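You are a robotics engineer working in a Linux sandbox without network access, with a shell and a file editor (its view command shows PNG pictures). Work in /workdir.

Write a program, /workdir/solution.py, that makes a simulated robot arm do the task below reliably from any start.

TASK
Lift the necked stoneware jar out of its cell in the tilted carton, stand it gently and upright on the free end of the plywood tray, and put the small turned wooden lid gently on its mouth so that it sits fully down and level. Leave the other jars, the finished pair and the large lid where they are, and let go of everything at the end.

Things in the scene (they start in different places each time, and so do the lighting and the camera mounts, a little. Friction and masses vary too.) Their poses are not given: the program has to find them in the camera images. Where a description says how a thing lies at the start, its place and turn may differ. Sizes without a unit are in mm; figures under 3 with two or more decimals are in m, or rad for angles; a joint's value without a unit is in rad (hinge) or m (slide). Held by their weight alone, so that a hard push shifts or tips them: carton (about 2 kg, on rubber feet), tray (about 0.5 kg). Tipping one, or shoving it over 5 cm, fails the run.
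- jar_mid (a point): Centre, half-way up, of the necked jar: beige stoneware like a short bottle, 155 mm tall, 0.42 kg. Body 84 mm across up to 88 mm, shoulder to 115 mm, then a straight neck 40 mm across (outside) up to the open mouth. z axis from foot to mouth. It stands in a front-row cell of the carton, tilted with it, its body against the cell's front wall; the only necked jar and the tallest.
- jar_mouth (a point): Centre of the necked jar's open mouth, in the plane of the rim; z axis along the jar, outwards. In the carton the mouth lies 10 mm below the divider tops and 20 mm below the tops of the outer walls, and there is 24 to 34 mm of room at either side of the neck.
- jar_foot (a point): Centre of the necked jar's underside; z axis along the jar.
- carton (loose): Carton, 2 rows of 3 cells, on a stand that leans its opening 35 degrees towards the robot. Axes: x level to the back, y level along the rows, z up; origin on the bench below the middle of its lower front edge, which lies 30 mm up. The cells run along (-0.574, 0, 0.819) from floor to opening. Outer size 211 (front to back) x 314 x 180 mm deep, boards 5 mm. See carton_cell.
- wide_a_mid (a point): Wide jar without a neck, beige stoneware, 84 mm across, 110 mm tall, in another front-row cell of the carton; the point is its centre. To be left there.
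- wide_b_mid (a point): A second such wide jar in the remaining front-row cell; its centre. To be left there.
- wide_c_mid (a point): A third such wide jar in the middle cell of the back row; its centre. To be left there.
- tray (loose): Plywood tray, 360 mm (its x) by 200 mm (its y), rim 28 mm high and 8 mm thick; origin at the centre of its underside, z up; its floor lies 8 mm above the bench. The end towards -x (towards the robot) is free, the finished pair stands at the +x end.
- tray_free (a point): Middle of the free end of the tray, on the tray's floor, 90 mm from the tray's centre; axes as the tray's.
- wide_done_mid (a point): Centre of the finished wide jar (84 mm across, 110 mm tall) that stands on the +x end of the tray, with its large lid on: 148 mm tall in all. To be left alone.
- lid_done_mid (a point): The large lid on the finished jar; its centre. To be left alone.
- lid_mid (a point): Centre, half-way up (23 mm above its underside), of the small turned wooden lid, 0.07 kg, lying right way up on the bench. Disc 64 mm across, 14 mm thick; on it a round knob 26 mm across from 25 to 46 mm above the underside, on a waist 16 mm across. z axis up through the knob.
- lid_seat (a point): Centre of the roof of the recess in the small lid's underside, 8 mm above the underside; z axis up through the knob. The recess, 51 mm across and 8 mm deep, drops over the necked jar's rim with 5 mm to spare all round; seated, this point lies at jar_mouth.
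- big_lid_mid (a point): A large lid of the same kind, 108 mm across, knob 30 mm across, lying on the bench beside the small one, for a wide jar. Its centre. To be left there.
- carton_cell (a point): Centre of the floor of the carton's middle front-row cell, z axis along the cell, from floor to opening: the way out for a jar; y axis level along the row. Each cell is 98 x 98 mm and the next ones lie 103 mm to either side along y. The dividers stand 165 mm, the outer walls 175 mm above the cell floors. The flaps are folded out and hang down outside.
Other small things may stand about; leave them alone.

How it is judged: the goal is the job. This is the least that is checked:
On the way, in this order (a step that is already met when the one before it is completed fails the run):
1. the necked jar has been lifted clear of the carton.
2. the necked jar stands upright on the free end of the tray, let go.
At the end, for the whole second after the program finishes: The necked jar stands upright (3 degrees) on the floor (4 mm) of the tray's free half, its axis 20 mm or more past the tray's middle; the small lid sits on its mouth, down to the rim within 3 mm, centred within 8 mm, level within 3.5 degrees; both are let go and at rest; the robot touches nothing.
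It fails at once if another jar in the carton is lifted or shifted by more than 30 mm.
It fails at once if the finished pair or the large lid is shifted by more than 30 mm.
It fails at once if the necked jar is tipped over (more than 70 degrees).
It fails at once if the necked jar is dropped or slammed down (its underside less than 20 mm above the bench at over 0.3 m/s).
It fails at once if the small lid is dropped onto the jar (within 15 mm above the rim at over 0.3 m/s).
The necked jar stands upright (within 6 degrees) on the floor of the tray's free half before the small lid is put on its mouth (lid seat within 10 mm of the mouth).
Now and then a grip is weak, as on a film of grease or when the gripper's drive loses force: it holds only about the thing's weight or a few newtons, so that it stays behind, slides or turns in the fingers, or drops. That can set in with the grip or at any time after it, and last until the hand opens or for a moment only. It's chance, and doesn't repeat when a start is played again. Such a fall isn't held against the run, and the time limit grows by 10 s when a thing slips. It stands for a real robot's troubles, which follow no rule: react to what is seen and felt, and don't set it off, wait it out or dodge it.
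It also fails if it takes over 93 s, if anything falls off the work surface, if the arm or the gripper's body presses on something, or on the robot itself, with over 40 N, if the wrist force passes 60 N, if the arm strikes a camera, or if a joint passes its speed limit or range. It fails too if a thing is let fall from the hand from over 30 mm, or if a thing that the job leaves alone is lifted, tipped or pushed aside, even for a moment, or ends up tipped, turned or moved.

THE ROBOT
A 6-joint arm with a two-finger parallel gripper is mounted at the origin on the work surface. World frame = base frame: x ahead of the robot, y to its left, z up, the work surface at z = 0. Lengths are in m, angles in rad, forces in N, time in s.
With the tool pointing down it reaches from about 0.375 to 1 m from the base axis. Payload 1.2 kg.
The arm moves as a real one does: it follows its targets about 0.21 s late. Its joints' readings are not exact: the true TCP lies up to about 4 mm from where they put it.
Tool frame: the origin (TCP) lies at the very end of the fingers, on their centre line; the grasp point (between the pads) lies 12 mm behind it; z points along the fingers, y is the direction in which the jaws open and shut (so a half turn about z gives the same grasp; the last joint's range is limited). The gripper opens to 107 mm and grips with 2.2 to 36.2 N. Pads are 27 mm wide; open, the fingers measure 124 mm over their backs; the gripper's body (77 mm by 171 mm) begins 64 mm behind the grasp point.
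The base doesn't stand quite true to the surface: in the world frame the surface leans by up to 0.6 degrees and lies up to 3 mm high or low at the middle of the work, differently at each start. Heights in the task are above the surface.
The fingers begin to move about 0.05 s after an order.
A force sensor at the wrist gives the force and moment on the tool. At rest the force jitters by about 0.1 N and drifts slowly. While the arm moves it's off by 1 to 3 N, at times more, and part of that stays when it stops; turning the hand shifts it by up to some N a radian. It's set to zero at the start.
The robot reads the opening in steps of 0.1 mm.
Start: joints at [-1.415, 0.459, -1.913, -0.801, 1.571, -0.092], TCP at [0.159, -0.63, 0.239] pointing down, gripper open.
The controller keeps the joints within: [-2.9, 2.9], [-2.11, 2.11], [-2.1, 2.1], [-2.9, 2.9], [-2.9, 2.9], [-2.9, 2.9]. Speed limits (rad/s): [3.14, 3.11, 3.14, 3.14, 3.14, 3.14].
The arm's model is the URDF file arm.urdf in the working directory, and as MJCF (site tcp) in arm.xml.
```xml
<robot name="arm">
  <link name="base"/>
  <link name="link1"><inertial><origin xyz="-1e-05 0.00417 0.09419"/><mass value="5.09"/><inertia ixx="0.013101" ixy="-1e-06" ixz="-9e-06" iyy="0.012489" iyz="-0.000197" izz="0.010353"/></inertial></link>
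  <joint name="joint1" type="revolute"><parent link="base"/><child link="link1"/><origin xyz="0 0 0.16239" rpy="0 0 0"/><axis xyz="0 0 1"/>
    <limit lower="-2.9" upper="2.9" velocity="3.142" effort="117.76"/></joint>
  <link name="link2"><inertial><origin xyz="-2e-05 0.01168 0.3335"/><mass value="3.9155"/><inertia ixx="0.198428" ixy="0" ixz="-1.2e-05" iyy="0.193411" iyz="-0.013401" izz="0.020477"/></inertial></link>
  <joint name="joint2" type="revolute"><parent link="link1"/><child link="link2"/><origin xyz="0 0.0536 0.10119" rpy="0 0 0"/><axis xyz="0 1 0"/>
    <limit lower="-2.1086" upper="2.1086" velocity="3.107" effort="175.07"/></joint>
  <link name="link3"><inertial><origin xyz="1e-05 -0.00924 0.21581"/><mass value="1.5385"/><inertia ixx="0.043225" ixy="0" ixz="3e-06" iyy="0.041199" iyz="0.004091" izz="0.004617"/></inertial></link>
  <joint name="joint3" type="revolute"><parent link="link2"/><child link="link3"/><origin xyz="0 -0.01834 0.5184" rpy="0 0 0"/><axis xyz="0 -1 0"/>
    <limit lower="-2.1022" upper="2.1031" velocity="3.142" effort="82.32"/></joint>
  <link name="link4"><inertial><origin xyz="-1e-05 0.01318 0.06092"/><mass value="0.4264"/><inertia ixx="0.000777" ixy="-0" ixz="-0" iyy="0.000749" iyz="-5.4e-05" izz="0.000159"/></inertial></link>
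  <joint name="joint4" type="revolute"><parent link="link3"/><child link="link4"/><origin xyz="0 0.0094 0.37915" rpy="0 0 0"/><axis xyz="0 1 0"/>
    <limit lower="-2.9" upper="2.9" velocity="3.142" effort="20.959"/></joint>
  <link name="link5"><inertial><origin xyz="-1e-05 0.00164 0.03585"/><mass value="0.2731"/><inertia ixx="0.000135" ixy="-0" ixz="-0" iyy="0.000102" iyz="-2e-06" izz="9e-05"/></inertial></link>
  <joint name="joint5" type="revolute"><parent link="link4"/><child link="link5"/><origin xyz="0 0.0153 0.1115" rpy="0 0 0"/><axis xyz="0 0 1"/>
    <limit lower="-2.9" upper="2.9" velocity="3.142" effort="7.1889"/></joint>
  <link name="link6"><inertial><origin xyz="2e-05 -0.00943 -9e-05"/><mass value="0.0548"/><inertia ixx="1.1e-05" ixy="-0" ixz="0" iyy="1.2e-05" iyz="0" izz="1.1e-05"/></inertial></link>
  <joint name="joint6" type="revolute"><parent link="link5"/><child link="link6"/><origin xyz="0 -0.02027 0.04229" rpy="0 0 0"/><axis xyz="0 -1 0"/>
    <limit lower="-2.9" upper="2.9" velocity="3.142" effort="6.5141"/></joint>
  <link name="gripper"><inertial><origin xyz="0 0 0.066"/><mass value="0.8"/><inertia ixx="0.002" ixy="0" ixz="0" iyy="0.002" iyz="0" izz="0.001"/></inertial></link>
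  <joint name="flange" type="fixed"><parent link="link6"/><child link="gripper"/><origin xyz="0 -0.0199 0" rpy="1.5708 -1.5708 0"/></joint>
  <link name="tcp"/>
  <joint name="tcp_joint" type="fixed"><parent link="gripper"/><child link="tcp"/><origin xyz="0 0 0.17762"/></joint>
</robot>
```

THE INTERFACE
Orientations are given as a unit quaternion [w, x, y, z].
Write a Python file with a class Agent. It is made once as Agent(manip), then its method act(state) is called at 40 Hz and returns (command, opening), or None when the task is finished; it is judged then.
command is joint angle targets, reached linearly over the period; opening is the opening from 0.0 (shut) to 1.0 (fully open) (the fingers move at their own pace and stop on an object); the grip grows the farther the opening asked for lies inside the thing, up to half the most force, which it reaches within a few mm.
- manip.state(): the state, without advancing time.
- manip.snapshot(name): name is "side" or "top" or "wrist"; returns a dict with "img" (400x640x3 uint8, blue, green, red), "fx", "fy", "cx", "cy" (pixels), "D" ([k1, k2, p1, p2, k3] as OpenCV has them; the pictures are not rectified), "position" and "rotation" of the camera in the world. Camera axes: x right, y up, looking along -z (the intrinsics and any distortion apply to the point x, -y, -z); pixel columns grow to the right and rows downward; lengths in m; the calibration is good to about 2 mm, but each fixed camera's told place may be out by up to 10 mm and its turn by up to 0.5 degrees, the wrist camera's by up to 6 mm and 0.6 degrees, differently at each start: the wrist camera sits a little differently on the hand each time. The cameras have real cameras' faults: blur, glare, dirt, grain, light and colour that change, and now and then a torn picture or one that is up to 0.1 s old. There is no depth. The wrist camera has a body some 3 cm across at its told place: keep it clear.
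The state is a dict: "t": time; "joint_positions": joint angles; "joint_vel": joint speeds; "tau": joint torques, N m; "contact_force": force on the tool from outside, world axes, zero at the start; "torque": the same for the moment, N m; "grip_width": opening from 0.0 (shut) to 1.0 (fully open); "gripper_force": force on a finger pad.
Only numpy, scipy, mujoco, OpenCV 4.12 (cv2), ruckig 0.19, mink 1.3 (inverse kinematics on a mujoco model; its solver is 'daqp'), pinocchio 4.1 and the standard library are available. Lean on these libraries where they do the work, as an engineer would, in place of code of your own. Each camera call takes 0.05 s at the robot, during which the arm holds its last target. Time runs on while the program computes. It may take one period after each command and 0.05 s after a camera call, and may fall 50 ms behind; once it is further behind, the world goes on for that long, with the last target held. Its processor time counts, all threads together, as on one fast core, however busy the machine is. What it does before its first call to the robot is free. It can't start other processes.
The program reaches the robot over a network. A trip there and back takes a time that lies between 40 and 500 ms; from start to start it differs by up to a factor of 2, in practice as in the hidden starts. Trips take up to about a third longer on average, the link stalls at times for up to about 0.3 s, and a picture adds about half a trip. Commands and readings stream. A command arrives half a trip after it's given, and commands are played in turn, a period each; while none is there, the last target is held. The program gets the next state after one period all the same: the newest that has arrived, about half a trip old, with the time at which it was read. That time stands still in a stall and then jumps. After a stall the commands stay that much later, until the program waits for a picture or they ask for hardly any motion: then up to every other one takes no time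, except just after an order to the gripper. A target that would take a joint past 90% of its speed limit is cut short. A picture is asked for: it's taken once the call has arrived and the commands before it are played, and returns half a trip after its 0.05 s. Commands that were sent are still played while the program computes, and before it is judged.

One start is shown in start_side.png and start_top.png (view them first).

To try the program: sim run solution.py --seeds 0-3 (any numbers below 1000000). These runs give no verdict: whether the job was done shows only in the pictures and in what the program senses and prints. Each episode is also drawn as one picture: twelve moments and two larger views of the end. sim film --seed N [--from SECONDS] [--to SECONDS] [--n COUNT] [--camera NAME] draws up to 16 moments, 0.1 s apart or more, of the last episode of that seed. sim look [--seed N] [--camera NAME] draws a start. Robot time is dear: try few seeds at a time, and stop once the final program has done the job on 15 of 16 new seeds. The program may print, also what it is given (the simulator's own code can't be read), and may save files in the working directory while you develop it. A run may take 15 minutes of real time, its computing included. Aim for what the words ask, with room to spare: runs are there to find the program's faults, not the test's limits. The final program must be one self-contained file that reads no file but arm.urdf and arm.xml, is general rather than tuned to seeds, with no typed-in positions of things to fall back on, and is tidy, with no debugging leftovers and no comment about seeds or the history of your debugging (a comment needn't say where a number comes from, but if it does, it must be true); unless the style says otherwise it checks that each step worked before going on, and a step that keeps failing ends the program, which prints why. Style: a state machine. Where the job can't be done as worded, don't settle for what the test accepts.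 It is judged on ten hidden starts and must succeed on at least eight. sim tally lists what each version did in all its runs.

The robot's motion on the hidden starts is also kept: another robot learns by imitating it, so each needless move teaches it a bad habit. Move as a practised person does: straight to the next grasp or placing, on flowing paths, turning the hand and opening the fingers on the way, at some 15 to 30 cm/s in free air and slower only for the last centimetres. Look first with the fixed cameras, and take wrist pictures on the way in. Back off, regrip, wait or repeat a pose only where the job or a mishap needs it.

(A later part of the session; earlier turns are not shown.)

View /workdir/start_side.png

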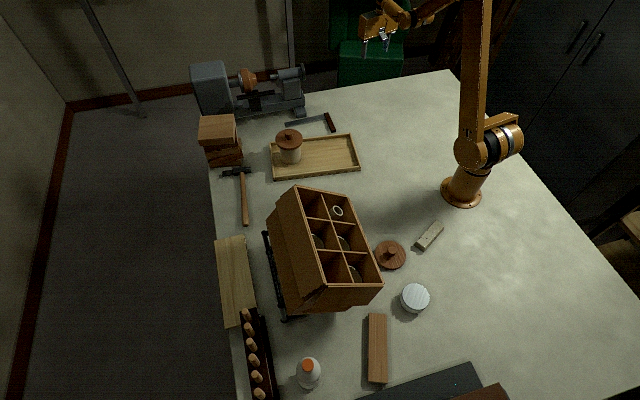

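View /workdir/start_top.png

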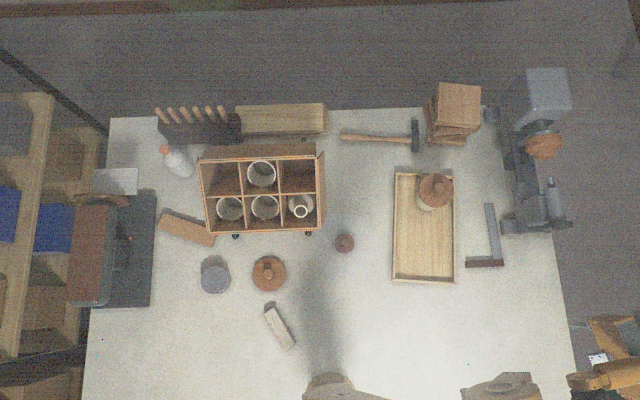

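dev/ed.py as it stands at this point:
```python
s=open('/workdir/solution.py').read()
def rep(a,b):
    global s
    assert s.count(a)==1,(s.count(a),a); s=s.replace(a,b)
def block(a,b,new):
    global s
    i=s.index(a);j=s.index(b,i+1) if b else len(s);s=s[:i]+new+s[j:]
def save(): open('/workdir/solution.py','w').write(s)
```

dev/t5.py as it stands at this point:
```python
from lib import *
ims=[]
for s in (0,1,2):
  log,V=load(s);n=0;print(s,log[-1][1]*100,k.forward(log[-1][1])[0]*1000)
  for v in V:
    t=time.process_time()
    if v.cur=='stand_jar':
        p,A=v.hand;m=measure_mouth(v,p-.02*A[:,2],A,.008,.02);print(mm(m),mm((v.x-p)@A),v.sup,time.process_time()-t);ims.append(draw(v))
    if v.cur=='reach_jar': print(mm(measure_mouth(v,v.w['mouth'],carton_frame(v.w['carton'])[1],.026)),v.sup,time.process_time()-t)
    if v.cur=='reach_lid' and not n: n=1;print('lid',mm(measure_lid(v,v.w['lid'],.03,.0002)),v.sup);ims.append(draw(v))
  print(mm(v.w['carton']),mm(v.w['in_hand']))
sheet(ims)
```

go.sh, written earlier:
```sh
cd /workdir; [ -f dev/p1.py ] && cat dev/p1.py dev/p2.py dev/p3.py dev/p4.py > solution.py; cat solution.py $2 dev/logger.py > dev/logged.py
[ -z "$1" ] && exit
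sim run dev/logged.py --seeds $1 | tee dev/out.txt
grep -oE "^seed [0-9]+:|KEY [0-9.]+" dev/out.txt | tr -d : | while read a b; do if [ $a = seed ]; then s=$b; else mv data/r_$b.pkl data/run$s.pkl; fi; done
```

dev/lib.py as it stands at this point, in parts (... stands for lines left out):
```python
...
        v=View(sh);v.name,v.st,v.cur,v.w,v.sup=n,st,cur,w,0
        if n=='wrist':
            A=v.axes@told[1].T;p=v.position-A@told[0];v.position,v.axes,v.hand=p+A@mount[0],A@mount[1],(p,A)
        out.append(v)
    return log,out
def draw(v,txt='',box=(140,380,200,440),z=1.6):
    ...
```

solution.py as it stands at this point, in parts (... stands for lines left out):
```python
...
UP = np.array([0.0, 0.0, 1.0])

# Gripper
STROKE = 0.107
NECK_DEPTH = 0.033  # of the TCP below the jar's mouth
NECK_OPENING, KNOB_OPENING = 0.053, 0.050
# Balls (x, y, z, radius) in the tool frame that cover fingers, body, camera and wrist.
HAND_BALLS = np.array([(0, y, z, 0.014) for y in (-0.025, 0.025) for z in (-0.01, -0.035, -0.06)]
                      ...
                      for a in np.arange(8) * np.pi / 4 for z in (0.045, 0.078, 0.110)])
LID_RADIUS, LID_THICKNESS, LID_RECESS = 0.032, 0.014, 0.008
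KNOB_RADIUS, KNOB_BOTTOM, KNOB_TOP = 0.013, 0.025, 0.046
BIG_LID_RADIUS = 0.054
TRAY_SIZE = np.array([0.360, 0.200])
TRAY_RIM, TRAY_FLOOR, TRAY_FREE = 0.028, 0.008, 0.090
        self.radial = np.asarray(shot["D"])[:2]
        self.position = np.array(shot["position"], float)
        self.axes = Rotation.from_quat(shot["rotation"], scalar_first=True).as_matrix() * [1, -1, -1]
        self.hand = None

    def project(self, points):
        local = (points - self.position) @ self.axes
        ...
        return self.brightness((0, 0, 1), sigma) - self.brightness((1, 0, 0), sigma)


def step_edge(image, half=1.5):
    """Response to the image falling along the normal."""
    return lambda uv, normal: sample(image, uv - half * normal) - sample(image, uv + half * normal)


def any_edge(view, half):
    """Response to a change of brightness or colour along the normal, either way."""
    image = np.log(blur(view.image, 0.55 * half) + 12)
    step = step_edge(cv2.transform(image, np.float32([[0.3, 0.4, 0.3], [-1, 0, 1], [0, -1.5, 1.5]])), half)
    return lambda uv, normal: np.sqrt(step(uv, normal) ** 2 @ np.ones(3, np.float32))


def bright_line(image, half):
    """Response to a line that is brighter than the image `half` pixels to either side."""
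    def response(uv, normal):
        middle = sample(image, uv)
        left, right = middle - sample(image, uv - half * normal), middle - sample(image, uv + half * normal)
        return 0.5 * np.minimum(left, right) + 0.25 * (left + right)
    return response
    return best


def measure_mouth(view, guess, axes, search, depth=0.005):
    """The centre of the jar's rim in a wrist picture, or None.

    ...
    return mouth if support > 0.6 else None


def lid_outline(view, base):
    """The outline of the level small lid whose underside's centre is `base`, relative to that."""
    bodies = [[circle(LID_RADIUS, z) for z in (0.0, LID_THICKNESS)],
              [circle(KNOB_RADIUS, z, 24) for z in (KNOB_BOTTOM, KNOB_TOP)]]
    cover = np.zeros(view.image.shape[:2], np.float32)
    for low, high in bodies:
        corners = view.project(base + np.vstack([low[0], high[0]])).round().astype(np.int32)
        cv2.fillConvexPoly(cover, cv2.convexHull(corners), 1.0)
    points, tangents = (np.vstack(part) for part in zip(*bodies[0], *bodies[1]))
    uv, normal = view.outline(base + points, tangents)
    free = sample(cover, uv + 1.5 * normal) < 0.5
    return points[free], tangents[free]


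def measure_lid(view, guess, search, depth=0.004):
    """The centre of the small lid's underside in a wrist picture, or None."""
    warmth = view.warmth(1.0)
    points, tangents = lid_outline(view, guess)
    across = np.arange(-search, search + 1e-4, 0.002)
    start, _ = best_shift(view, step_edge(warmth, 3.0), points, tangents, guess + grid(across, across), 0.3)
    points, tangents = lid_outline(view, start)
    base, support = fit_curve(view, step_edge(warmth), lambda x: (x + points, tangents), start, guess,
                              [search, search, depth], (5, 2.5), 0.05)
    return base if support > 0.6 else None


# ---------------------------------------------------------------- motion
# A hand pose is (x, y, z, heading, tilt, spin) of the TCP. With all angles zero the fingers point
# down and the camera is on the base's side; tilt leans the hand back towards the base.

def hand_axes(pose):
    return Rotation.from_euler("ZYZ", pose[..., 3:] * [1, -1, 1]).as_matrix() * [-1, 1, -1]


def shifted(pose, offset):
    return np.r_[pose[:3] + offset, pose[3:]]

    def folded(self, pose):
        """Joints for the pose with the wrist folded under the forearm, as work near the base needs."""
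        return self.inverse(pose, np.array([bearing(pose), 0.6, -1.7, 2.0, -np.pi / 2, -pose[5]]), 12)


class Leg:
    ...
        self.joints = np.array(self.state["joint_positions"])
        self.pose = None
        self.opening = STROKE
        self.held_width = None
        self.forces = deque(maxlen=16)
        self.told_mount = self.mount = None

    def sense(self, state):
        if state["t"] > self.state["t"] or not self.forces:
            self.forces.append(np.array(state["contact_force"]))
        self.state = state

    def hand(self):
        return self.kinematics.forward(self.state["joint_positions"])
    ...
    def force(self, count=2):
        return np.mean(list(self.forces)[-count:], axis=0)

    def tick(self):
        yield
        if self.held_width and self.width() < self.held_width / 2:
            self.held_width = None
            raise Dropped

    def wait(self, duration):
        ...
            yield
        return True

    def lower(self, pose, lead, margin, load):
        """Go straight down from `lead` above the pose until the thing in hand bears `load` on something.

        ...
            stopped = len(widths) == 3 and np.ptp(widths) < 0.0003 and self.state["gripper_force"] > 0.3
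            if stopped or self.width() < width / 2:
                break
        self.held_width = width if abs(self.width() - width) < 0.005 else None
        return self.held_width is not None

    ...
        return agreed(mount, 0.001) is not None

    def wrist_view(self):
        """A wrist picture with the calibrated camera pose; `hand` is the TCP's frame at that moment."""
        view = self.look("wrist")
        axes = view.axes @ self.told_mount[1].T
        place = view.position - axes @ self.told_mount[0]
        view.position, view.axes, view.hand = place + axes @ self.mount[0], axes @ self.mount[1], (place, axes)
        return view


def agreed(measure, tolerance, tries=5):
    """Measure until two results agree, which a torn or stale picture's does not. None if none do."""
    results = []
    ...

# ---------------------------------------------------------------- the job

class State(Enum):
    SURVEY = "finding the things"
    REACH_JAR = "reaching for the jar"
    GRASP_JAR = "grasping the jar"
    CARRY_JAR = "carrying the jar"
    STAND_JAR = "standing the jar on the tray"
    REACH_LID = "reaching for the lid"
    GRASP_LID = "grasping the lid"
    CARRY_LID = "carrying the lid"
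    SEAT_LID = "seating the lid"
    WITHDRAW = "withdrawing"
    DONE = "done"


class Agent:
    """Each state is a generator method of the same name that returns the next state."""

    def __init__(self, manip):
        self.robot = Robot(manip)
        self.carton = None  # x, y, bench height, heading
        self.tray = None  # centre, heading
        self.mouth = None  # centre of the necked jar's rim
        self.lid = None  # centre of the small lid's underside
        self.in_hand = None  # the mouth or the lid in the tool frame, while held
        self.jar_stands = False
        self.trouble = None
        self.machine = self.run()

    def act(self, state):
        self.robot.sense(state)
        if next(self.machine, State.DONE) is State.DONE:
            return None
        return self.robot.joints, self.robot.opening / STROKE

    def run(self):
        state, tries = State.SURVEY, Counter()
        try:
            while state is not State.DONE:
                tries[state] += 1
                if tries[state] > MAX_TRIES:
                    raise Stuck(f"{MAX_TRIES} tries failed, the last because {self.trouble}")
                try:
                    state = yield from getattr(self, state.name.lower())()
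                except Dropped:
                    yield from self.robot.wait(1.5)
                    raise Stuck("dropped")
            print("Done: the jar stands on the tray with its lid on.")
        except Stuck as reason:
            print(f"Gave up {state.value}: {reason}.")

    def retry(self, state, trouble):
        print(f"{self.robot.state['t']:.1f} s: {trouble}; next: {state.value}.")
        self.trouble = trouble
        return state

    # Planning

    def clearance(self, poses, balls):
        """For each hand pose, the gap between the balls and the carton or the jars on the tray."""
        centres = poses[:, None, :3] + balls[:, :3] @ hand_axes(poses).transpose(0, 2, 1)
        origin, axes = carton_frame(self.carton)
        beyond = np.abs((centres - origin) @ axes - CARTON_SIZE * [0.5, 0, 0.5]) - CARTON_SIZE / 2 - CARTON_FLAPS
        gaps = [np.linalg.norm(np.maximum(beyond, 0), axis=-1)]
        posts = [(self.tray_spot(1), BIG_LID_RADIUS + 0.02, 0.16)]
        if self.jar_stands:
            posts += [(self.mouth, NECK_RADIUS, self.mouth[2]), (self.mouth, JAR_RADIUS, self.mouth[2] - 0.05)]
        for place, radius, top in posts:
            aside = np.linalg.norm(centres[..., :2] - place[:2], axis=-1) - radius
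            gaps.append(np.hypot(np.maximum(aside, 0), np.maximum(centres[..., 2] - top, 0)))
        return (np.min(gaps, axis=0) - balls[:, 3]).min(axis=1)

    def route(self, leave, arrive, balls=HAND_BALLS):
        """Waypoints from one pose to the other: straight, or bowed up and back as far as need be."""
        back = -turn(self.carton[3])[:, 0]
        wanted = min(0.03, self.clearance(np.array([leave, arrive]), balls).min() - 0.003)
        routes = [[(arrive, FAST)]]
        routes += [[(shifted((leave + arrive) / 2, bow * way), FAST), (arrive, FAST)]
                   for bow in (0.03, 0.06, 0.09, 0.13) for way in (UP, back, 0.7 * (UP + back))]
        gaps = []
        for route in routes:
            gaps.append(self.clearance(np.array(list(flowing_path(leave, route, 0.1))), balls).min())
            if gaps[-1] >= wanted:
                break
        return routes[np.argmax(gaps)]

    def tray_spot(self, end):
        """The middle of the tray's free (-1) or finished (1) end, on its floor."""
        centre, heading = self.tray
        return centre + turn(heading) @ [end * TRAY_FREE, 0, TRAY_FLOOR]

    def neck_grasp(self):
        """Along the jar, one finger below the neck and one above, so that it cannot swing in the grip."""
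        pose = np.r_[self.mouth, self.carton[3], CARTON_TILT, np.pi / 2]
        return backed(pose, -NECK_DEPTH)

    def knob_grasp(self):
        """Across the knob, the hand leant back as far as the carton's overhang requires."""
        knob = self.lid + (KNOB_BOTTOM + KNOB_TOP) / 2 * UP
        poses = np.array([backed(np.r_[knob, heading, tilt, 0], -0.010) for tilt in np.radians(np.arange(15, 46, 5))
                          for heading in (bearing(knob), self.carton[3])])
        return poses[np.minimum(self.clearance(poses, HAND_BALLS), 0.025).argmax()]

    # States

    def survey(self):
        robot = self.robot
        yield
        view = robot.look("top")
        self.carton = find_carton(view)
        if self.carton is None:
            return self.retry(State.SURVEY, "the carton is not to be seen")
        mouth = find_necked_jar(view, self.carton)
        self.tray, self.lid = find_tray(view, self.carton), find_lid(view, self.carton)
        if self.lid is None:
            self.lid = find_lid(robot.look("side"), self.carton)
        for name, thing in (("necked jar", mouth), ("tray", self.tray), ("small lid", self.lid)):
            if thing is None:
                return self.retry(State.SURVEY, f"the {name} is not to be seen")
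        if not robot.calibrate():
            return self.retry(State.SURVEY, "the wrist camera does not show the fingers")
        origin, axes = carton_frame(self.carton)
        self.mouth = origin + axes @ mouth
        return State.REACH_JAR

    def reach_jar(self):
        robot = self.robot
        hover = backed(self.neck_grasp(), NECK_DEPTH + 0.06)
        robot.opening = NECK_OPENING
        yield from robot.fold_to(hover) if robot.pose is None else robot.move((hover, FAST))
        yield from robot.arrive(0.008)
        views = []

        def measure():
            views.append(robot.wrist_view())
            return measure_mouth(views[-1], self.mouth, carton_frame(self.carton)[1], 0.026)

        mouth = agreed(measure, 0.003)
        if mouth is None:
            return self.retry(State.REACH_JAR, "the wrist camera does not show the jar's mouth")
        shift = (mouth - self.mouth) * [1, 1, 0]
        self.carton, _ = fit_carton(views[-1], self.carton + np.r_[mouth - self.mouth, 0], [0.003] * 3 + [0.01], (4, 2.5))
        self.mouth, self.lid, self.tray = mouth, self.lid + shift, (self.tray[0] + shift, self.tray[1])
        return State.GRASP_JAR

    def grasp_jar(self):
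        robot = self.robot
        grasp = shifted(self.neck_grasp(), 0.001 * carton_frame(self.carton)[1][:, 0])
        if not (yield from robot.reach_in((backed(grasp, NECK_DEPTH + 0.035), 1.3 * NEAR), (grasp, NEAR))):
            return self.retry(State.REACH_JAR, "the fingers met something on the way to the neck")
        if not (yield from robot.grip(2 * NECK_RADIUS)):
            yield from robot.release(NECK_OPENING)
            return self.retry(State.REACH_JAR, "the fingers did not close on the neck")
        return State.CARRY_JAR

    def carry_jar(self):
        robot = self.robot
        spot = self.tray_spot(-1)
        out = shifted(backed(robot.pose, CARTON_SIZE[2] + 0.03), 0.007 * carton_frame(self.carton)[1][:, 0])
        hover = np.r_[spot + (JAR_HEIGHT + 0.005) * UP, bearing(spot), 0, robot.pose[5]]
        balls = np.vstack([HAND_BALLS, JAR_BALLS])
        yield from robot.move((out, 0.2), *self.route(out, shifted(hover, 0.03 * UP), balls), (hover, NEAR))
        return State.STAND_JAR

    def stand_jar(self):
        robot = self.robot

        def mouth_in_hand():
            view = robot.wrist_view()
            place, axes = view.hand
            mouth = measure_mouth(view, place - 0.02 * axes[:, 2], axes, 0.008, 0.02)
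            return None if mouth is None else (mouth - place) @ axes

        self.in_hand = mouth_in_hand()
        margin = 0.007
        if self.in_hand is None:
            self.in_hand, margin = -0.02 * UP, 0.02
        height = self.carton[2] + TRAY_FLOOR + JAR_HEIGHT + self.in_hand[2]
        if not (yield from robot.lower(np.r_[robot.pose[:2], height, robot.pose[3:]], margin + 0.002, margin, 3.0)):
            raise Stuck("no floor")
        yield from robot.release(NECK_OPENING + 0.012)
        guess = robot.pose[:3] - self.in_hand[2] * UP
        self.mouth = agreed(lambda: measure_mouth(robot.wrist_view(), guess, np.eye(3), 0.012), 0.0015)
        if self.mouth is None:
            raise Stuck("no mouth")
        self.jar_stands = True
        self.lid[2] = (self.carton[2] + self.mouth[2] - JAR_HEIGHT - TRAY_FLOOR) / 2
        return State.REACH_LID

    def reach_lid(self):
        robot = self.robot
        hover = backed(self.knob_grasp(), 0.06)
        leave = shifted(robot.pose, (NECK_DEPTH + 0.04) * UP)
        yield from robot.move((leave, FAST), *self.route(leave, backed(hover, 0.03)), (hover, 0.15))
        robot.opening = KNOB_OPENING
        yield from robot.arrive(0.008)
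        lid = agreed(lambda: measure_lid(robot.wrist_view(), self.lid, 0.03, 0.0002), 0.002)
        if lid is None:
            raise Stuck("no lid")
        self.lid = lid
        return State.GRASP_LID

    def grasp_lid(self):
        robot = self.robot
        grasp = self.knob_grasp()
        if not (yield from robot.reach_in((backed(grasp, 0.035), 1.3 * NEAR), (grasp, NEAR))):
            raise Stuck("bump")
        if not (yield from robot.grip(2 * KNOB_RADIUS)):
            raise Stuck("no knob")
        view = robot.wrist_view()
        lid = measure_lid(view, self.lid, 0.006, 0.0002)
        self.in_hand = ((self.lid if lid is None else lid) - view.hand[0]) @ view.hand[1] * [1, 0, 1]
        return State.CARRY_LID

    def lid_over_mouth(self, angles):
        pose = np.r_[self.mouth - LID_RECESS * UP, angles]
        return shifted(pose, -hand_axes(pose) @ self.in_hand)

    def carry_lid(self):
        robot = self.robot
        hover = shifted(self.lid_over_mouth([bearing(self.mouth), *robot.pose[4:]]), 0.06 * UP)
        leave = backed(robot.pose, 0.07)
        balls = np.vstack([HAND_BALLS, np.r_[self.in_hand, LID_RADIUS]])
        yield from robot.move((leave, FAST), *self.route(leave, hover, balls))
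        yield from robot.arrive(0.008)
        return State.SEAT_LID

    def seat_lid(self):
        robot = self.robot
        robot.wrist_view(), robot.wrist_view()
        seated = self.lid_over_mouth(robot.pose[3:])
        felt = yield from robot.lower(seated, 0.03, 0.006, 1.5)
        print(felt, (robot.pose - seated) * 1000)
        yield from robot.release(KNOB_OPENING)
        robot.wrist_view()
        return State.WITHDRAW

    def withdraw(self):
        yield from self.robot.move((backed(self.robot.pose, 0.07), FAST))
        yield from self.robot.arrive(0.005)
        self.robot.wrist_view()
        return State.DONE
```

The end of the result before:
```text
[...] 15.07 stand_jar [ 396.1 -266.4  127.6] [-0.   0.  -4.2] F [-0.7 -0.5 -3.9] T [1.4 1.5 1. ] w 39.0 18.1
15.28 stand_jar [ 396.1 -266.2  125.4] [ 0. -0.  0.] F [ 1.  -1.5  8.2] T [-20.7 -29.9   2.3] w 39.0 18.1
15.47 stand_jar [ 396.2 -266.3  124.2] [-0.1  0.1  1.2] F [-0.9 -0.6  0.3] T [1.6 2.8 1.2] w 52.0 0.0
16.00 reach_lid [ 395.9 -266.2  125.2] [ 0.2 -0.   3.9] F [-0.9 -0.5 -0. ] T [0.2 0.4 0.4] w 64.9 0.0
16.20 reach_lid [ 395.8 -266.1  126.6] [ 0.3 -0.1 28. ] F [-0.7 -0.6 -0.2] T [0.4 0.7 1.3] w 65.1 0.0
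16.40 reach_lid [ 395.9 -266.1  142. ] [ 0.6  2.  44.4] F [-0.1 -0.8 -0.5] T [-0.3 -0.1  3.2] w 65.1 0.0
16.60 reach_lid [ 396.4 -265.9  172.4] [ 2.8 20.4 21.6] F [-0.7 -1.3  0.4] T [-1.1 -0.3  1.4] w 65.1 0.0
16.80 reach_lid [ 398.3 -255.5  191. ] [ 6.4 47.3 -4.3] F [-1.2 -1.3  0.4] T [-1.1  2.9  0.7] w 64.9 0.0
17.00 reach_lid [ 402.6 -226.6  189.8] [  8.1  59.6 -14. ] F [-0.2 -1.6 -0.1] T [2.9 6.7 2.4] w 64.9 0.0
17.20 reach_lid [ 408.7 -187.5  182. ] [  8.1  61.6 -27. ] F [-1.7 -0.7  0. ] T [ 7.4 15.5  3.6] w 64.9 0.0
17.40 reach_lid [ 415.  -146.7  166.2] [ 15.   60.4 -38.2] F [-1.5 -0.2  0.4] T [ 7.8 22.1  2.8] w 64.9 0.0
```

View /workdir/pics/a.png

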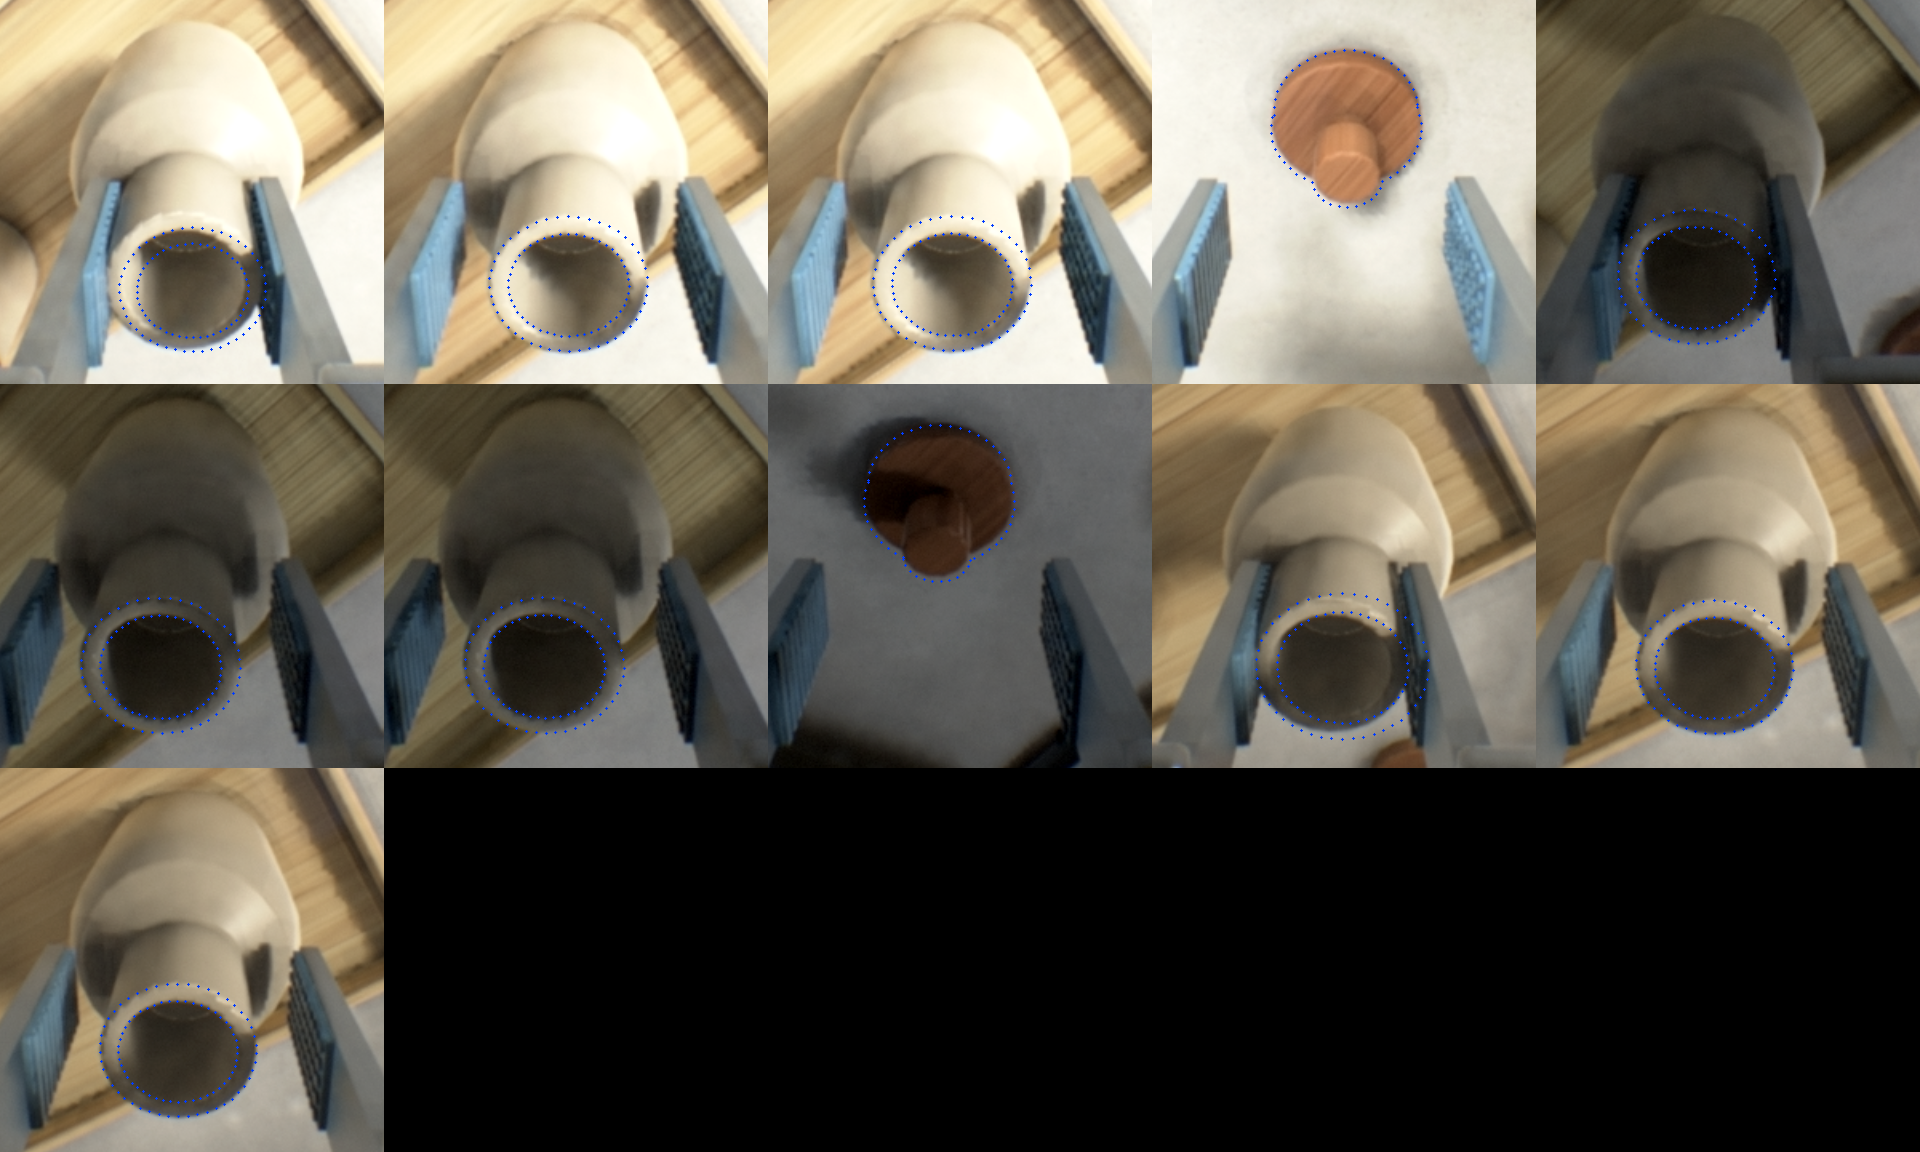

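```bash
cd /workdir; cat > dev/e2.py <<'E'
from ed import *
block("def any_edge(","def bright_line",'''def any_edge(view, half):
    """Response to a change of brightness or colour, either way, across the curve but not along it."""
    image = np.log(blur(view.image, 0.55 * half) + 12)
    step = step_edge(cv2.transform(image, np.float32([[0.3, 0.4, 0.3], [-1, 0, 1], [0, -1.5, 1.5]])), half)

    def change(uv, direction):
        return np.sqrt(step(uv, direction) ** 2 @ np.ones(3, np.float32))

    return lambda uv, normal: change(uv, normal) - change(uv, normal[..., ::-1] * [-1, 1])


''')
block("def measure_mouth(","def lid_outline",'''def box(search, steps):
    """Offsets that fill a box of these half-sizes."""
    xs, ys, zs = (np.arange(-int(half / step), int(half / step) + 1) * step for half, step in zip(search, steps))
    return np.array([grid(xs, ys, z) for z in zs])


def measure_mouth(view, guess, axes, search):
    """The centre of the jar's rim in a wrist picture, or None.

    `axes` are the jar's, and `search` says how far from the guess to look along each.
    """
    points, tangents = (np.vstack(part) @ axes.T for part in zip(*map(circle, RIM_RADII)))
    width = view.pixels(np.ptp(RIM_RADII), guess)
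    places = guess + box(search, (0.002, 0.002, 0.002 if search[1] < 0.002 else 0.005)) @ axes.T
    start, _ = best_shift(view, any_edge(view, 0.25 * width), points[::2], tangents[::2], places, 0.15)
    offset, support = fit_curve(view, any_edge(view, 1.5), lambda x: (guess + axes @ x + points, tangents),
                                (start - guess) @ axes, np.zeros(3), search, (0.4 * width, 2), 0.025)
    return guess + axes @ offset if support > 0.55 else None


''')
block("def lid_outline","# ---------------------------------------------------------------- motion",'''def lid_outline(view, base):
    """The outline of the level small lid whose underside's centre is `base`, relative to that."""
    bodies = [[circle(LID_RADIUS - ROUNDING, z) for z in (0.0, LID_THICKNESS)],
              [circle(KNOB_RADIUS - ROUNDING, z, 24) for z in (KNOB_BOTTOM, KNOB_TOP)]]
    cover = np.zeros(view.image.shape[:2], np.float32)
    for low, high in bodies:
        corners = view.project(base + np.vstack([low[0], high[0]])).round().astype(np.int32)
        cv2.fillConvexPoly(cover, cv2.convexHull(corners), 1.0)
    points, tangents = (np.vstack(part) for part in zip(*bodies[0], *bodies[1]))
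    uv, normal = view.outline(base + points, tangents)
    free = (sample(cover, uv + 1.5 * normal) < 0.5) & ~view.hidden(uv)
    return points[free], tangents[free]


def measure_lid(view, guess, search, depth):
    """The centre of the small lid's underside in a wrist picture, or None.

    It is sought within `search` of the guess, whose height is good to about `depth`.
    """
    redness = view.redness()
    points, tangents = lid_outline(view, guess)
    if len(points) < 12:
        return None
    places = guess + box((search, search, depth), (0.003, 0.003, 0.004))
    start, _ = best_shift(view, step_edge(redness, 3.0), points, tangents, places, 0.2)
    points, tangents = lid_outline(view, start)
    if len(points) < 12:
        return None
    base, support = fit_curve(view, step_edge(redness), lambda x: (x + points, tangents), start, guess,
                              [search, search, depth / 4], (6, 3), 0.03)
    return base if support > 0.55 else None


''')
rep('''def step_edge(''','''    def redness(self):
        """Red against green: higher on the lids than on the bench, the stoneware or the tray."""
        return self.brightness((0, 0, 1), 1.0) - self.brightness((0, 1, 0), 1.0)

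    def hidden(self, uv):
        """Which of the pixels the fingers cover."""
        cover = np.zeros(self.image.shape[:2], np.float32)
        for corners in self.fingers:
            cv2.fillConvexPoly(cover, cv2.convexHull(self.project(corners).round().astype(np.int32)), 1.0)
        return sample(cover, uv) > 0.5


def step_edge(''')
import ed
ed.s=ed.s.replace("sigma)\n\n\n    def redness","sigma)\n\n    def redness")
rep("        self.hand = None\n","        self.hand = None  # wrist pictures: the TCP's place and axes\n        self.fingers = []  # wrist pictures: the corners of each finger\n")
rep("BIG_LID_RADIUS =","ROUNDING = 0.001  # by how much the lid's outline falls short of these radii in the pictures\nBIG_LID_RADIUS =")
rep('''axes @ self.mount[1], (place, axes)
''','''axes @ self.mount[1], (place, axes)
        across = self.width() / 2 + np.array([-0.001, 0.010])
        corners = np.reshape([grid([-0.016, 0.016], across, z) for z in (0.002, -0.075)], (-1, 3))
        view.fingers = [place + (corners * [1, side, 1]) @ axes.T for side in (-1, 1)]
''')
rep("calibrated camera pose; `hand` is the TCP's frame at that moment.","calibrated camera pose.")
rep('''        return self.inverse(pose, np.array([bearing(pose), 0.6, -1.7, 2.0, -np.pi / 2, -pose[5]]), 12)
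''','''        twist = np.clip(bearing(pose) - pose[3] - pose[5], -2.8, 2.8)
        return self.inverse(pose, np.array([bearing(pose), 0.6, -1.7, 2.0, -np.pi / 2, twist]), 12)

    def reaches(self, poses):
        """Whether the folded arm can pass through these neighbouring poses."""
        joints = self.folded(poses[0])
        for pose in poses:
            joints = self.inverse(pose, joints, 3)
            if np.linalg.norm(self.forward(joints)[0] - pose[:3]) > 1e-4:
                return False
        return True
''')
rep('''        self.held_width = None
        self.forces =''','''        self.held_width = None
        self.squeezes = deque(maxlen=5)
        self.forces =''')
rep('''["contact_force"]))
''','''["contact_force"]))
            self.squeezes.append(state["gripper_force"])
''')
rep('''    def tick(self):''','''    def grip_is_weak(self):
        return len(self.squeezes) == self.squeezes.maxlen and max(self.squeezes) < 0.7 * SQUEEZE

    def tick(self):''')
rep("STROKE = 0.107\n","STROKE = 0.107\nSQUEEZE = 18.0  # N on a pad in a sound grip\n")
rep('''        self.held_width = width if abs''','''        self.squeezes.clear()
        self.held_width = width if abs''')
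block("    def lower(","    def grip(",'''    def lower(self, pose, margin, load):
        """Go down to the pose, creeping within `margin` of it, until the thing in hand presses with `load`.

        Returns how far above the pose that was felt, or None if it was not.
        """
        steps = self.move((shifted(pose, (margin + 0.002) * UP), NEAR), (shifted(pose, -(margin + 0.004) * UP), CREEP))
        for _ in chain(steps, self.arrive(0.001)):
            free = np.median(np.array(self.forces)[:10, 2])
            above = self.hand()[0][2] - pose[2]
            if self.force()[2] - free > (load if above < margin + 0.006 else load + 3.0):
                self.halt()
                return above
            yield
        return None

''')
block("class State(",None,'''class State(Enum):
    SURVEY = "finding the things"
    REACH_JAR = "reaching for the jar"
    GRASP_JAR = "grasping the jar"
    CARRY_JAR = "carrying the jar"
    STAND_JAR = "standing the jar on the tray"
    FIND_JAR = "looking for the jar"
    REACH_LID = "reaching for the lid"
    GRASP_LID = "grasping the lid"
    CARRY_LID = "carrying the lid"
    SEAT_LID = "seating the lid"
    FIND_LID = "looking for the lid"
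    CHECK = "checking the lid's seat"
    DONE = "done"


class Agent:
    """Each state is a generator method of the same name that returns the next state."""

    def __init__(self, manip):
        self.robot = Robot(manip)
        self.carton = None  # x, y, bench height, heading
        self.tray = None  # centre of the underside, heading
        self.mouth = None  # centre of the necked jar's rim
        self.lid = None  # centre of the small lid's underside
        self.lid_in_hand = None  # the same in the tool frame, while it is held
        self.jar_in_carton = True
        self.jar_on_tray = False
        self.trouble = None
        self.machine = self.run()

    def act(self, state):
        self.robot.sense(state)
        if next(self.machine, State.DONE) is State.DONE:
            return None
        return self.robot.joints, self.robot.opening / STROKE

    def run(self):
        state, tries = State.SURVEY, Counter()
        try:
            while state is not State.DONE:
                tries[state] += 1
                if tries[state] > MAX_TRIES:
                    raise Stuck(f"{MAX_TRIES} tries failed, the last because {self.trouble}")
                try:
                    state = yield from getattr(self, state.name.lower())()
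                except Dropped:
                    state = self.dropped()
            print("Done: the jar stands on the tray with its lid on.")
        except Stuck as reason:
            print(f"Gave up {state.value}: {reason}.")

    def retry(self, state, trouble):
        print(f"{self.robot.state['t']:.1f} s: {trouble}; next: {state.value}.")
        self.trouble = trouble
        return state

    def dropped(self):
        robot = self.robot
        hand = robot.hand()[0]
        if robot.pose[2] < hand[2] - np.linalg.norm(robot.pose[:2] - hand[:2]):
            robot.halt()
        if not self.jar_on_tray:
            return self.retry(State.FIND_JAR, "the jar slipped out of the fingers")
        self.lid = np.r_[hand[:2], self.carton[2]]
        return self.retry(State.FIND_LID, "the lid slipped out of the fingers")

    # What is where

    def tray_spot(self, end):
        """The middle of the tray's free (-1) or finished (1) end, on its floor."""
        centre, heading = self.tray
        return centre + turn(heading) @ [end * TRAY_FREE, 0, TRAY_FLOOR]

    def ground(self, point):
        """Height of the bench or the tray's floor below the point."""
        centre, heading = self.tray
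        if (np.abs((point - centre) @ turn(heading))[:2] < TRAY_SIZE / 2).all():
            return centre[2] + TRAY_FLOOR
        return (centre[2] + self.carton[2]) / 2

    def stands_on_free_end(self, mouth):
        foot = (mouth - JAR_HEIGHT * UP - self.tray_spot(-1)) @ turn(self.tray[1])
        return bool((np.abs(foot) < [0.035, 0.045, 0.012]).all())

    # Planning

    def clearance(self, poses, balls=HAND_BALLS):
        """For each hand pose, the gap between the balls and the carton or the jars on the tray."""
        centres = poses[:, None, :3] + balls[:, :3] @ hand_axes(poses).transpose(0, 2, 1)
        origin, axes = carton_frame(self.carton)
        beyond = np.abs((centres - origin) @ axes - CARTON_SIZE * [0.5, 0, 0.5]) - CARTON_SIZE / 2 - CARTON_FLAPS
        gaps = [np.linalg.norm(np.maximum(beyond, 0), axis=-1)]
        posts = [(self.tray_spot(1), BIG_LID_RADIUS + 0.02, 0.16)]
        if self.jar_on_tray:
            posts += [(self.mouth, NECK_RADIUS, self.mouth[2]), (self.mouth, JAR_RADIUS, self.mouth[2] - 0.05)]
        for place, radius, top in posts:
            aside = np.linalg.norm(centres[..., :2] - place[:2], axis=-1) - radius
            gaps.append(np.hypot(np.maximum(aside, 0), np.maximum(centres[..., 2] - top, 0)))
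        return (np.min(gaps, axis=0) - balls[:, 3]).min(axis=1)

    def choose(self, paths, wanted, balls=HAND_BALLS):
        """Index of the first path within reach that keeps the wanted gap, or else of the roomiest."""
        gaps = []
        for index, path in enumerate(paths):
            gap = self.clearance(path, balls).min()
            if gap < wanted:
                gaps.append((gap, index, path))
            elif self.robot.kinematics.reaches(path):
                return index
        for gap, index, path in sorted(gaps, key=lambda entry: -entry[0]):
            if gap > 0 and self.robot.kinematics.reaches(path):
                return index
        raise Stuck("there is no free way for the hand within the arm's reach")

    def route(self, leave, arrive, balls=HAND_BALLS):
        """Waypoints from one pose to the other: straight, or bowed up and back as far as need be."""
        back = -turn(self.carton[3])[:, 0]
        wanted = min(0.03, self.clearance(np.array([leave, arrive]), balls).min() - 0.005)
        routes = [[(arrive, FAST)]]
        routes += [[(shifted((leave + arrive) / 2, bow * way), FAST), (arrive, FAST)]
                   for bow in (0.03, 0.06, 0.09, 0.13) for way in (UP, back, 0.7 * (UP + back))]
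        paths = (np.array(list(flowing_path(leave, route, 0.1))) for route in routes)
        return routes[self.choose(paths, wanted, balls)]

    def roomy(self, poses, approach):
        """The first of the poses that the hand can come to freely along its fingers."""
        paths = (np.array([pose, backed(pose, approach / 2), backed(pose, approach)]) for pose in poses)
        return poses[self.choose(paths, 0.02, HAND_BALLS[HAND_BALLS[:, 2] < -0.03])]

    def neck_grasp(self):
        """Along the jar; in the carton one finger is below the neck, so that the jar cannot swing."""
        if self.jar_in_carton:
            return backed(np.r_[self.mouth, self.carton[3], CARTON_TILT, np.pi / 2], -NECK_DEPTH)
        return self.roomy([np.r_[self.mouth - NECK_DEPTH * UP, bearing(self.mouth), 0, spin]
                           for spin in (np.pi / 2, np.pi / 4, 0)], 0.09)

    def knob_grasp(self, angles):
        return backed(np.r_[self.lid + (KNOB_BOTTOM + KNOB_TOP) / 2 * UP, angles], -0.011)

    def knob_angles(self):
        """Jaws level, the hand turned and leant no more than the carton's overhang and the jars require."""
        pose = self.robot.pose
        twist = pose[3] + pose[5] - bearing(pose)
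        options = [(side, tilt) for side in np.radians(np.arange(-90, 91, 15)) for tilt in np.radians(np.arange(0, 46, 5))]
        options.sort(key=lambda option: option[1] + 0.1 * abs(option[0] - twist))
        return self.roomy([self.knob_grasp([bearing(self.lid) + side, tilt, 0]) for side, tilt in options], 0.08)[3:]

    def lid_on_mouth(self, angles):
        """The hand's pose that puts the held lid's seat on the jar's mouth."""
        pose = np.r_[self.mouth - LID_RECESS * UP, angles]
        return shifted(pose, -hand_axes(pose) @ self.lid_in_hand)

    # States

    def survey(self):
        robot = self.robot
        yield
        view = robot.look("top")
        self.carton = find_carton(view)
        if self.carton is None:
            return self.retry(State.SURVEY, "the carton is not to be seen")
        mouth, self.tray = find_necked_jar(view, self.carton), find_tray(view, self.carton)
        if mouth is None or self.tray is None:
            return self.retry(State.SURVEY, "the necked jar or the tray is not to be seen")
        self.lid = find_lid(view, self.carton)
        if self.lid is None:
            self.lid = find_lid(robot.look("side"), self.carton)
        if not robot.calibrate():
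            return self.retry(State.SURVEY, "the wrist camera does not show the fingers")
        origin, axes = carton_frame(self.carton)
        self.mouth = origin + axes @ mouth
        return State.REACH_JAR

    def reach_jar(self):
        robot = self.robot
        hover = backed(self.neck_grasp(), NECK_DEPTH + 0.06)
        robot.opening = NECK_OPENING
        first = robot.pose is None
        yield from robot.fold_to(hover) if first else robot.move((hover, FAST))
        yield from robot.arrive(0.008)
        mouth = agreed(lambda: measure_mouth(robot.wrist_view(), self.mouth, turn(*hover[3:]), (0.026, 0.026, 0.005)), 0.003)
        if mouth is None:
            return self.retry(State.REACH_JAR, "the wrist camera does not show the jar's mouth")
        if first:  # what the top camera was out by holds for the other things too
            shift = mouth - self.mouth
            self.carton, self.tray = self.carton + np.r_[shift, 0], (self.tray[0] + shift, self.tray[1])
            self.lid = None if self.lid is None else self.lid + shift
        self.mouth = mouth
        return State.GRASP_JAR

    def grasp_jar(self):
        robot = self.robot
        grasp = self.neck_grasp()
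        if not (yield from robot.reach_in((backed(grasp, NECK_DEPTH + 0.035), 1.3 * NEAR), (grasp, NEAR))):
            return self.retry(State.REACH_JAR, "the fingers met something on the way to the neck")
        if not (yield from robot.grip(2 * NECK_RADIUS)):
            yield from robot.release(NECK_OPENING)
            return self.retry(State.REACH_JAR, "the fingers did not close on the neck")
        return State.CARRY_JAR

    def carry_jar(self):
        robot = self.robot
        grasp, spot = robot.pose, self.tray_spot(-1)
        out = backed(grasp, 0.08)
        if self.jar_in_carton:
            out = shifted(backed(grasp, CARTON_SIZE[2] + 0.03), 0.007 * carton_frame(self.carton)[1][:, 0])
        hover = np.r_[spot + (JAR_HEIGHT + 0.006) * UP, bearing(spot), 0, grasp[5]]
        route = self.route(out, shifted(hover, 0.03 * UP), np.vstack([HAND_BALLS, JAR_BALLS]))
        for _ in robot.move((out, 0.2), *route, (hover, NEAR)):
            if np.linalg.norm(robot.hand()[0] - grasp[:3]) > CARTON_SIZE[2]:
                self.jar_in_carton = False
            if self.jar_in_carton and robot.grip_is_weak() and np.linalg.norm(robot.pose[:3] - grasp[:3]) < 0.16:
                yield from robot.reach_in((backed(grasp, 0.002), NEAR))
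                yield from robot.release(NECK_OPENING)
                return self.retry(State.REACH_JAR, "the grip was too weak to carry the jar")
            yield
        return State.STAND_JAR

    def stand_jar(self):
        robot = self.robot
        # The jar may have slid in the fingers, which brings its foot nearer to the floor.
        view = robot.wrist_view()
        place, axes = view.hand
        mouth = measure_mouth(view, place + 0.02 * UP, axes, (0.004, 0.0005, 0.02))
        depth, margin = (0.02, 0.02) if mouth is None else (mouth[2] - place[2], 0.007)
        standing = np.r_[robot.pose[:2], self.tray_spot(-1)[2] + JAR_HEIGHT - depth, robot.pose[3:]]
        above = yield from robot.lower(standing, margin, 2.5)
        if above is None:
            return self.retry(State.STAND_JAR, "the jar's foot did not meet the tray")
        if above > margin + 0.006:
            return self.retry(State.STAND_JAR, "the jar's foot met something too soon")
        yield from robot.release(NECK_OPENING + 0.012)
        guess = np.r_[robot.pose[:2], self.tray_spot(-1)[2] + JAR_HEIGHT]
        mouth = agreed(lambda: measure_mouth(robot.wrist_view(), guess, axes, (0.008, 0.008, 0.01)), 0.0015)
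        if mouth is None or not self.stands_on_free_end(mouth):
            return self.retry(State.FIND_JAR, "the jar is not standing where it was put")
        return self.jar_placed(mouth)

    def jar_placed(self, mouth):
        self.mouth, self.jar_on_tray = mouth, True
        self.tray[0][2] = mouth[2] - JAR_HEIGHT - TRAY_FLOOR
        return State.FIND_LID if self.lid is None else State.REACH_LID

    def find_jar(self):
        robot = self.robot
        if self.jar_in_carton:
            return State.REACH_JAR
        robot.opening = NECK_OPENING + 0.012
        guess = np.r_[backed(robot.pose, -0.06)[:2], self.ground(robot.pose[:3]) + JAR_HEIGHT]
        yield from robot.move((shifted(robot.pose, max(guess[2] + 0.06 - robot.pose[2], 0) * UP), FAST))
        yield from robot.arrive(0.003)
        mouth = agreed(lambda: measure_mouth(robot.wrist_view(), guess, np.eye(3), (0.09, 0.09, 0.004)), 0.002)
        if mouth is None:
            return self.retry(State.FIND_JAR, "the jar is not standing upright anywhere below the hand")
        if self.stands_on_free_end(mouth):
            return self.jar_placed(mouth)
        self.mouth = mouth
        return State.REACH_JAR

    def approach(self, hover):
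        """Go to a pose above the lid, first rising clear of the jar if the fingers are at its neck."""
        robot = self.robot
        leave = robot.pose
        if np.linalg.norm(leave[:2] - self.mouth[:2]) < 0.04:
            leave = shifted(leave, max(self.mouth[2] + 0.04 - leave[2], 0) * UP)
        waypoints = [(hover, FAST)]
        if np.linalg.norm(leave[:2] - hover[:2]) > 0.06:
            waypoints = [(leave, FAST), *self.route(leave, backed(hover, 0.02)), (hover, 0.15)]
        for _ in robot.move(*waypoints):
            if np.linalg.norm(robot.hand()[0] - self.mouth) > 0.05:
                robot.opening = KNOB_OPENING
            yield
        yield from robot.arrive(0.008)

    def reach_lid(self):
        robot = self.robot
        if self.lid[2] < self.mouth[2] / 2:
            self.lid[2] = self.ground(self.lid)
        yield from self.approach(backed(self.knob_grasp(self.knob_angles()), 0.06))
        lid = agreed(lambda: measure_lid(robot.wrist_view(), self.lid, 0.03, 0.002), 0.002)
        if lid is None:
            return self.retry(State.FIND_LID, "the wrist camera does not show the lid")
        self.lid = lid
        return State.GRASP_LID

    def grasp_lid(self):
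        robot = self.robot
        grasp = self.knob_grasp(robot.pose[3:])
        if not (yield from robot.reach_in((backed(grasp, 0.035), 1.3 * NEAR), (grasp, NEAR))):
            return self.retry(State.REACH_LID, "the fingers met something on the way to the knob")
        if not (yield from robot.grip(2 * KNOB_RADIUS)):
            yield from robot.release(KNOB_OPENING)
            return self.retry(State.REACH_LID, "the fingers did not close on the knob")
        place, axes = robot.hand()
        self.lid_in_hand = (self.lid - place) @ axes * [1, 0, 1]
        robot.wrist_view()
        return State.CARRY_LID

    def carry_lid(self):
        robot = self.robot
        heading = robot.pose[3] - bearing(robot.pose) + bearing(self.mouth)
        seated = self.roomy([self.lid_on_mouth([heading + extra, *robot.pose[4:]])
                             for extra in np.radians([0, 30, -30, 60, -60, 90])], 0.07)
        leave, over = backed(robot.pose, 0.07), shifted(seated, 0.055 * UP)
        balls = np.vstack([HAND_BALLS, np.r_[self.lid_in_hand, LID_RADIUS]])
        yield from robot.move((leave, FAST), *self.route(leave, over, balls), (shifted(seated, 0.035 * UP), NEAR))
        return State.SEAT_LID

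    def seat_lid(self):
        robot = self.robot
        robot.wrist_view()
        above = yield from robot.lower(self.lid_on_mouth(robot.pose[3:]), 0.006, 1.5)
        print("above", above, robot.pose[3:])
        yield from robot.release(KNOB_OPENING)
        robot.wrist_view()
        return State.CHECK

    def find_lid(self):
        yield
        raise Stuck("todo")

    def check(self):
        robot = self.robot
        yield from robot.move((backed(robot.pose, 0.06), FAST))
        yield from robot.arrive(0.003)
        robot.wrist_view()
        return State.DONE
''')
save()
E
python3 dev/e2.py; sed -i 's/A,.008,.02)/A,(.004,.0005,.02) if v.st["grip_width"]<.4 else (.008,.008,.02))/; s/\[1\],.026)/[1],(.026,.026,.005))/; s/.0002)/.002)/' dev/t5.py
python3 - <<'E'
s=open('dev/lib.py').read()
s=s.replace("        out.append(v)","""            c=np.reshape([grid([-0.016, 0.016], st['grip_width']*.0535+np.array([-.001,.01]), z) for z in (0.002, -0.075)], (-1, 3));v.fingers=[p+(c*[1,g,1])@A.T for g in (-1,1)]
        out.append(v)""")
open('dev/lib.py','w').write(s)
E
python3 dev/t5.py && bash dev/go.sh 2,9,6,11
```

```text
0 [ -16.9   70.9 -189.1  185.3 -161.1  -15. ] [445.3  -6.2  82.3]
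[527.3 228.1 189.6] 0.96875 0.025745899999999988
[527.5 228.3 189.2] 0.96875 0.021538667000000178
[ 434.1 -292.8  206.6] [ -0.4 523.5 185.9] 0.65625 0.008267172999999906
[ 434.6 -291.9  159.4] [  0.5 524.7 139.5] 0.7604166666666666 0.011987548000000015
[ 434.6 -291.9  159.4] [  0.7 524.2 140. ] 0.7291666666666666 0.012135803000000056
lid [463.3  -3.2  -1.3] 0.95
[580.1 237.4   1.  221.7] [ -0.  -0. -20.]
1 [  26.5   71.4 -189.   185.  -161.1  -14.9] [407.3 181.6  80.1]
[586.6 314.6 184.5] 1.0 0.03505042599999997
[586.6 314.6 184.4] 1.0 0.03140024100000005
[ 397.6 -314.8  203.5] [  1.1 507.9 183.2] 0.5625 0.014192022000000026
[ 397.3 -315.   159.2] [  1.2 508.1 139.3] 0.65625 0.021161221999999924
None [  1.  507.9 140.4] 0.5208333333333334 0.01947008299999986
lid [420.9 185.8  -4.2] 0.9491525423728814
[ 626.2  202.4   -5.2 -137. ] [ -0.5  -0.  -30.9]
2 [ -37.3   52.  -207.2  158.6 -167.1  -45. ] [433.5 -81.8 125.1]
[551.9 287.5 186.7] 1.0 0.042035717999999944
[552.1 287.6 186.5] 1.0 0.03389601800000008
[ 396.5 -265.6  205.2] [  0.2 477.5 184.9] 0.7604166666666666 0.01567475099999993
[ 396.4 -266.2  157. ] [  0.5 477.  137.3] 0.78125 0.021611427999999933
[ 396.4 -266.1  156.9] [  0.6 476.8 137.5] 0.7604166666666666 0.022329570000000132
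[ 594.9  178.6   -2.9 -104. ] [ -0.  -0. -20.]
seed 2: ran (25.28 s, 0.11 s of it while the program computed)
  peaks (forces smoothed over 0.04 s; joint_speed as a share of its limit): {'wrist_N': 10.85, 'joint_speed': 0.36}
  printed:
    above -0.00043739229540540325 [0.70856532 0.17453293 0.        ]
    Done: the jar stands on the tray with its lid on.
    KEY 0.30922 survey 0.0 reach_jar 0.6 grasp_jar 5.8 carry_jar 7.6 stand_jar 11.7 reach_lid 14.2 grasp_lid 16.8 carry_lid 18.5 seat_lid 20.8 check 22.8
seed 9: ran (18.82 s, 0.37 s of it while the program computed)
  peaks (forces smoothed over 0.04 s; joint_speed as a share of its limit): {'wrist_N': 9.42, 'joint_speed': 0.5}
  printed:
    Gave up carrying the lid: there is no free way for the hand within the arm's reach.
    KEY 0.32004 survey 0.0 reach_jar 0.7 grasp_jar 5.4 carry_jar 7.2 stand_jar 10.5 reach_lid 12.6 grasp_lid 15.8 carry_lid 17.4
seed 6: stopped at 18.77 s: the arm or the gripper's body pressed on something with over 40 N (arm forearm on carton_c9) (18.77 s, 0.11 s of it while the program computed)
  peaks (forces smoothed over 0.04 s; joint_speed as a share of its limit): {'wrist_N': 6.85, 'joint_speed': 0.36}
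seed 11: stopped at 16.22 s: the arm or the gripper's body pressed on something with over 40 N (arm forearm on carton_c9) (16.22 s, 0.08 s of it while the program computed)
  peaks (forces smoothed over 0.04 s; joint_speed as a share of its limit): {'wrist_N': 9.99, 'joint_speed': 0.4}
seed 2 drawn, picture: /workdir/pics/film_27_2.png
seed 6 drawn, picture: /workdir/pics/film_27_6.png
seed 9 drawn, picture: /workdir/pics/film_27_9.png
seed 11 drawn, picture: /workdir/pics/film_27_11.png
4 run
```

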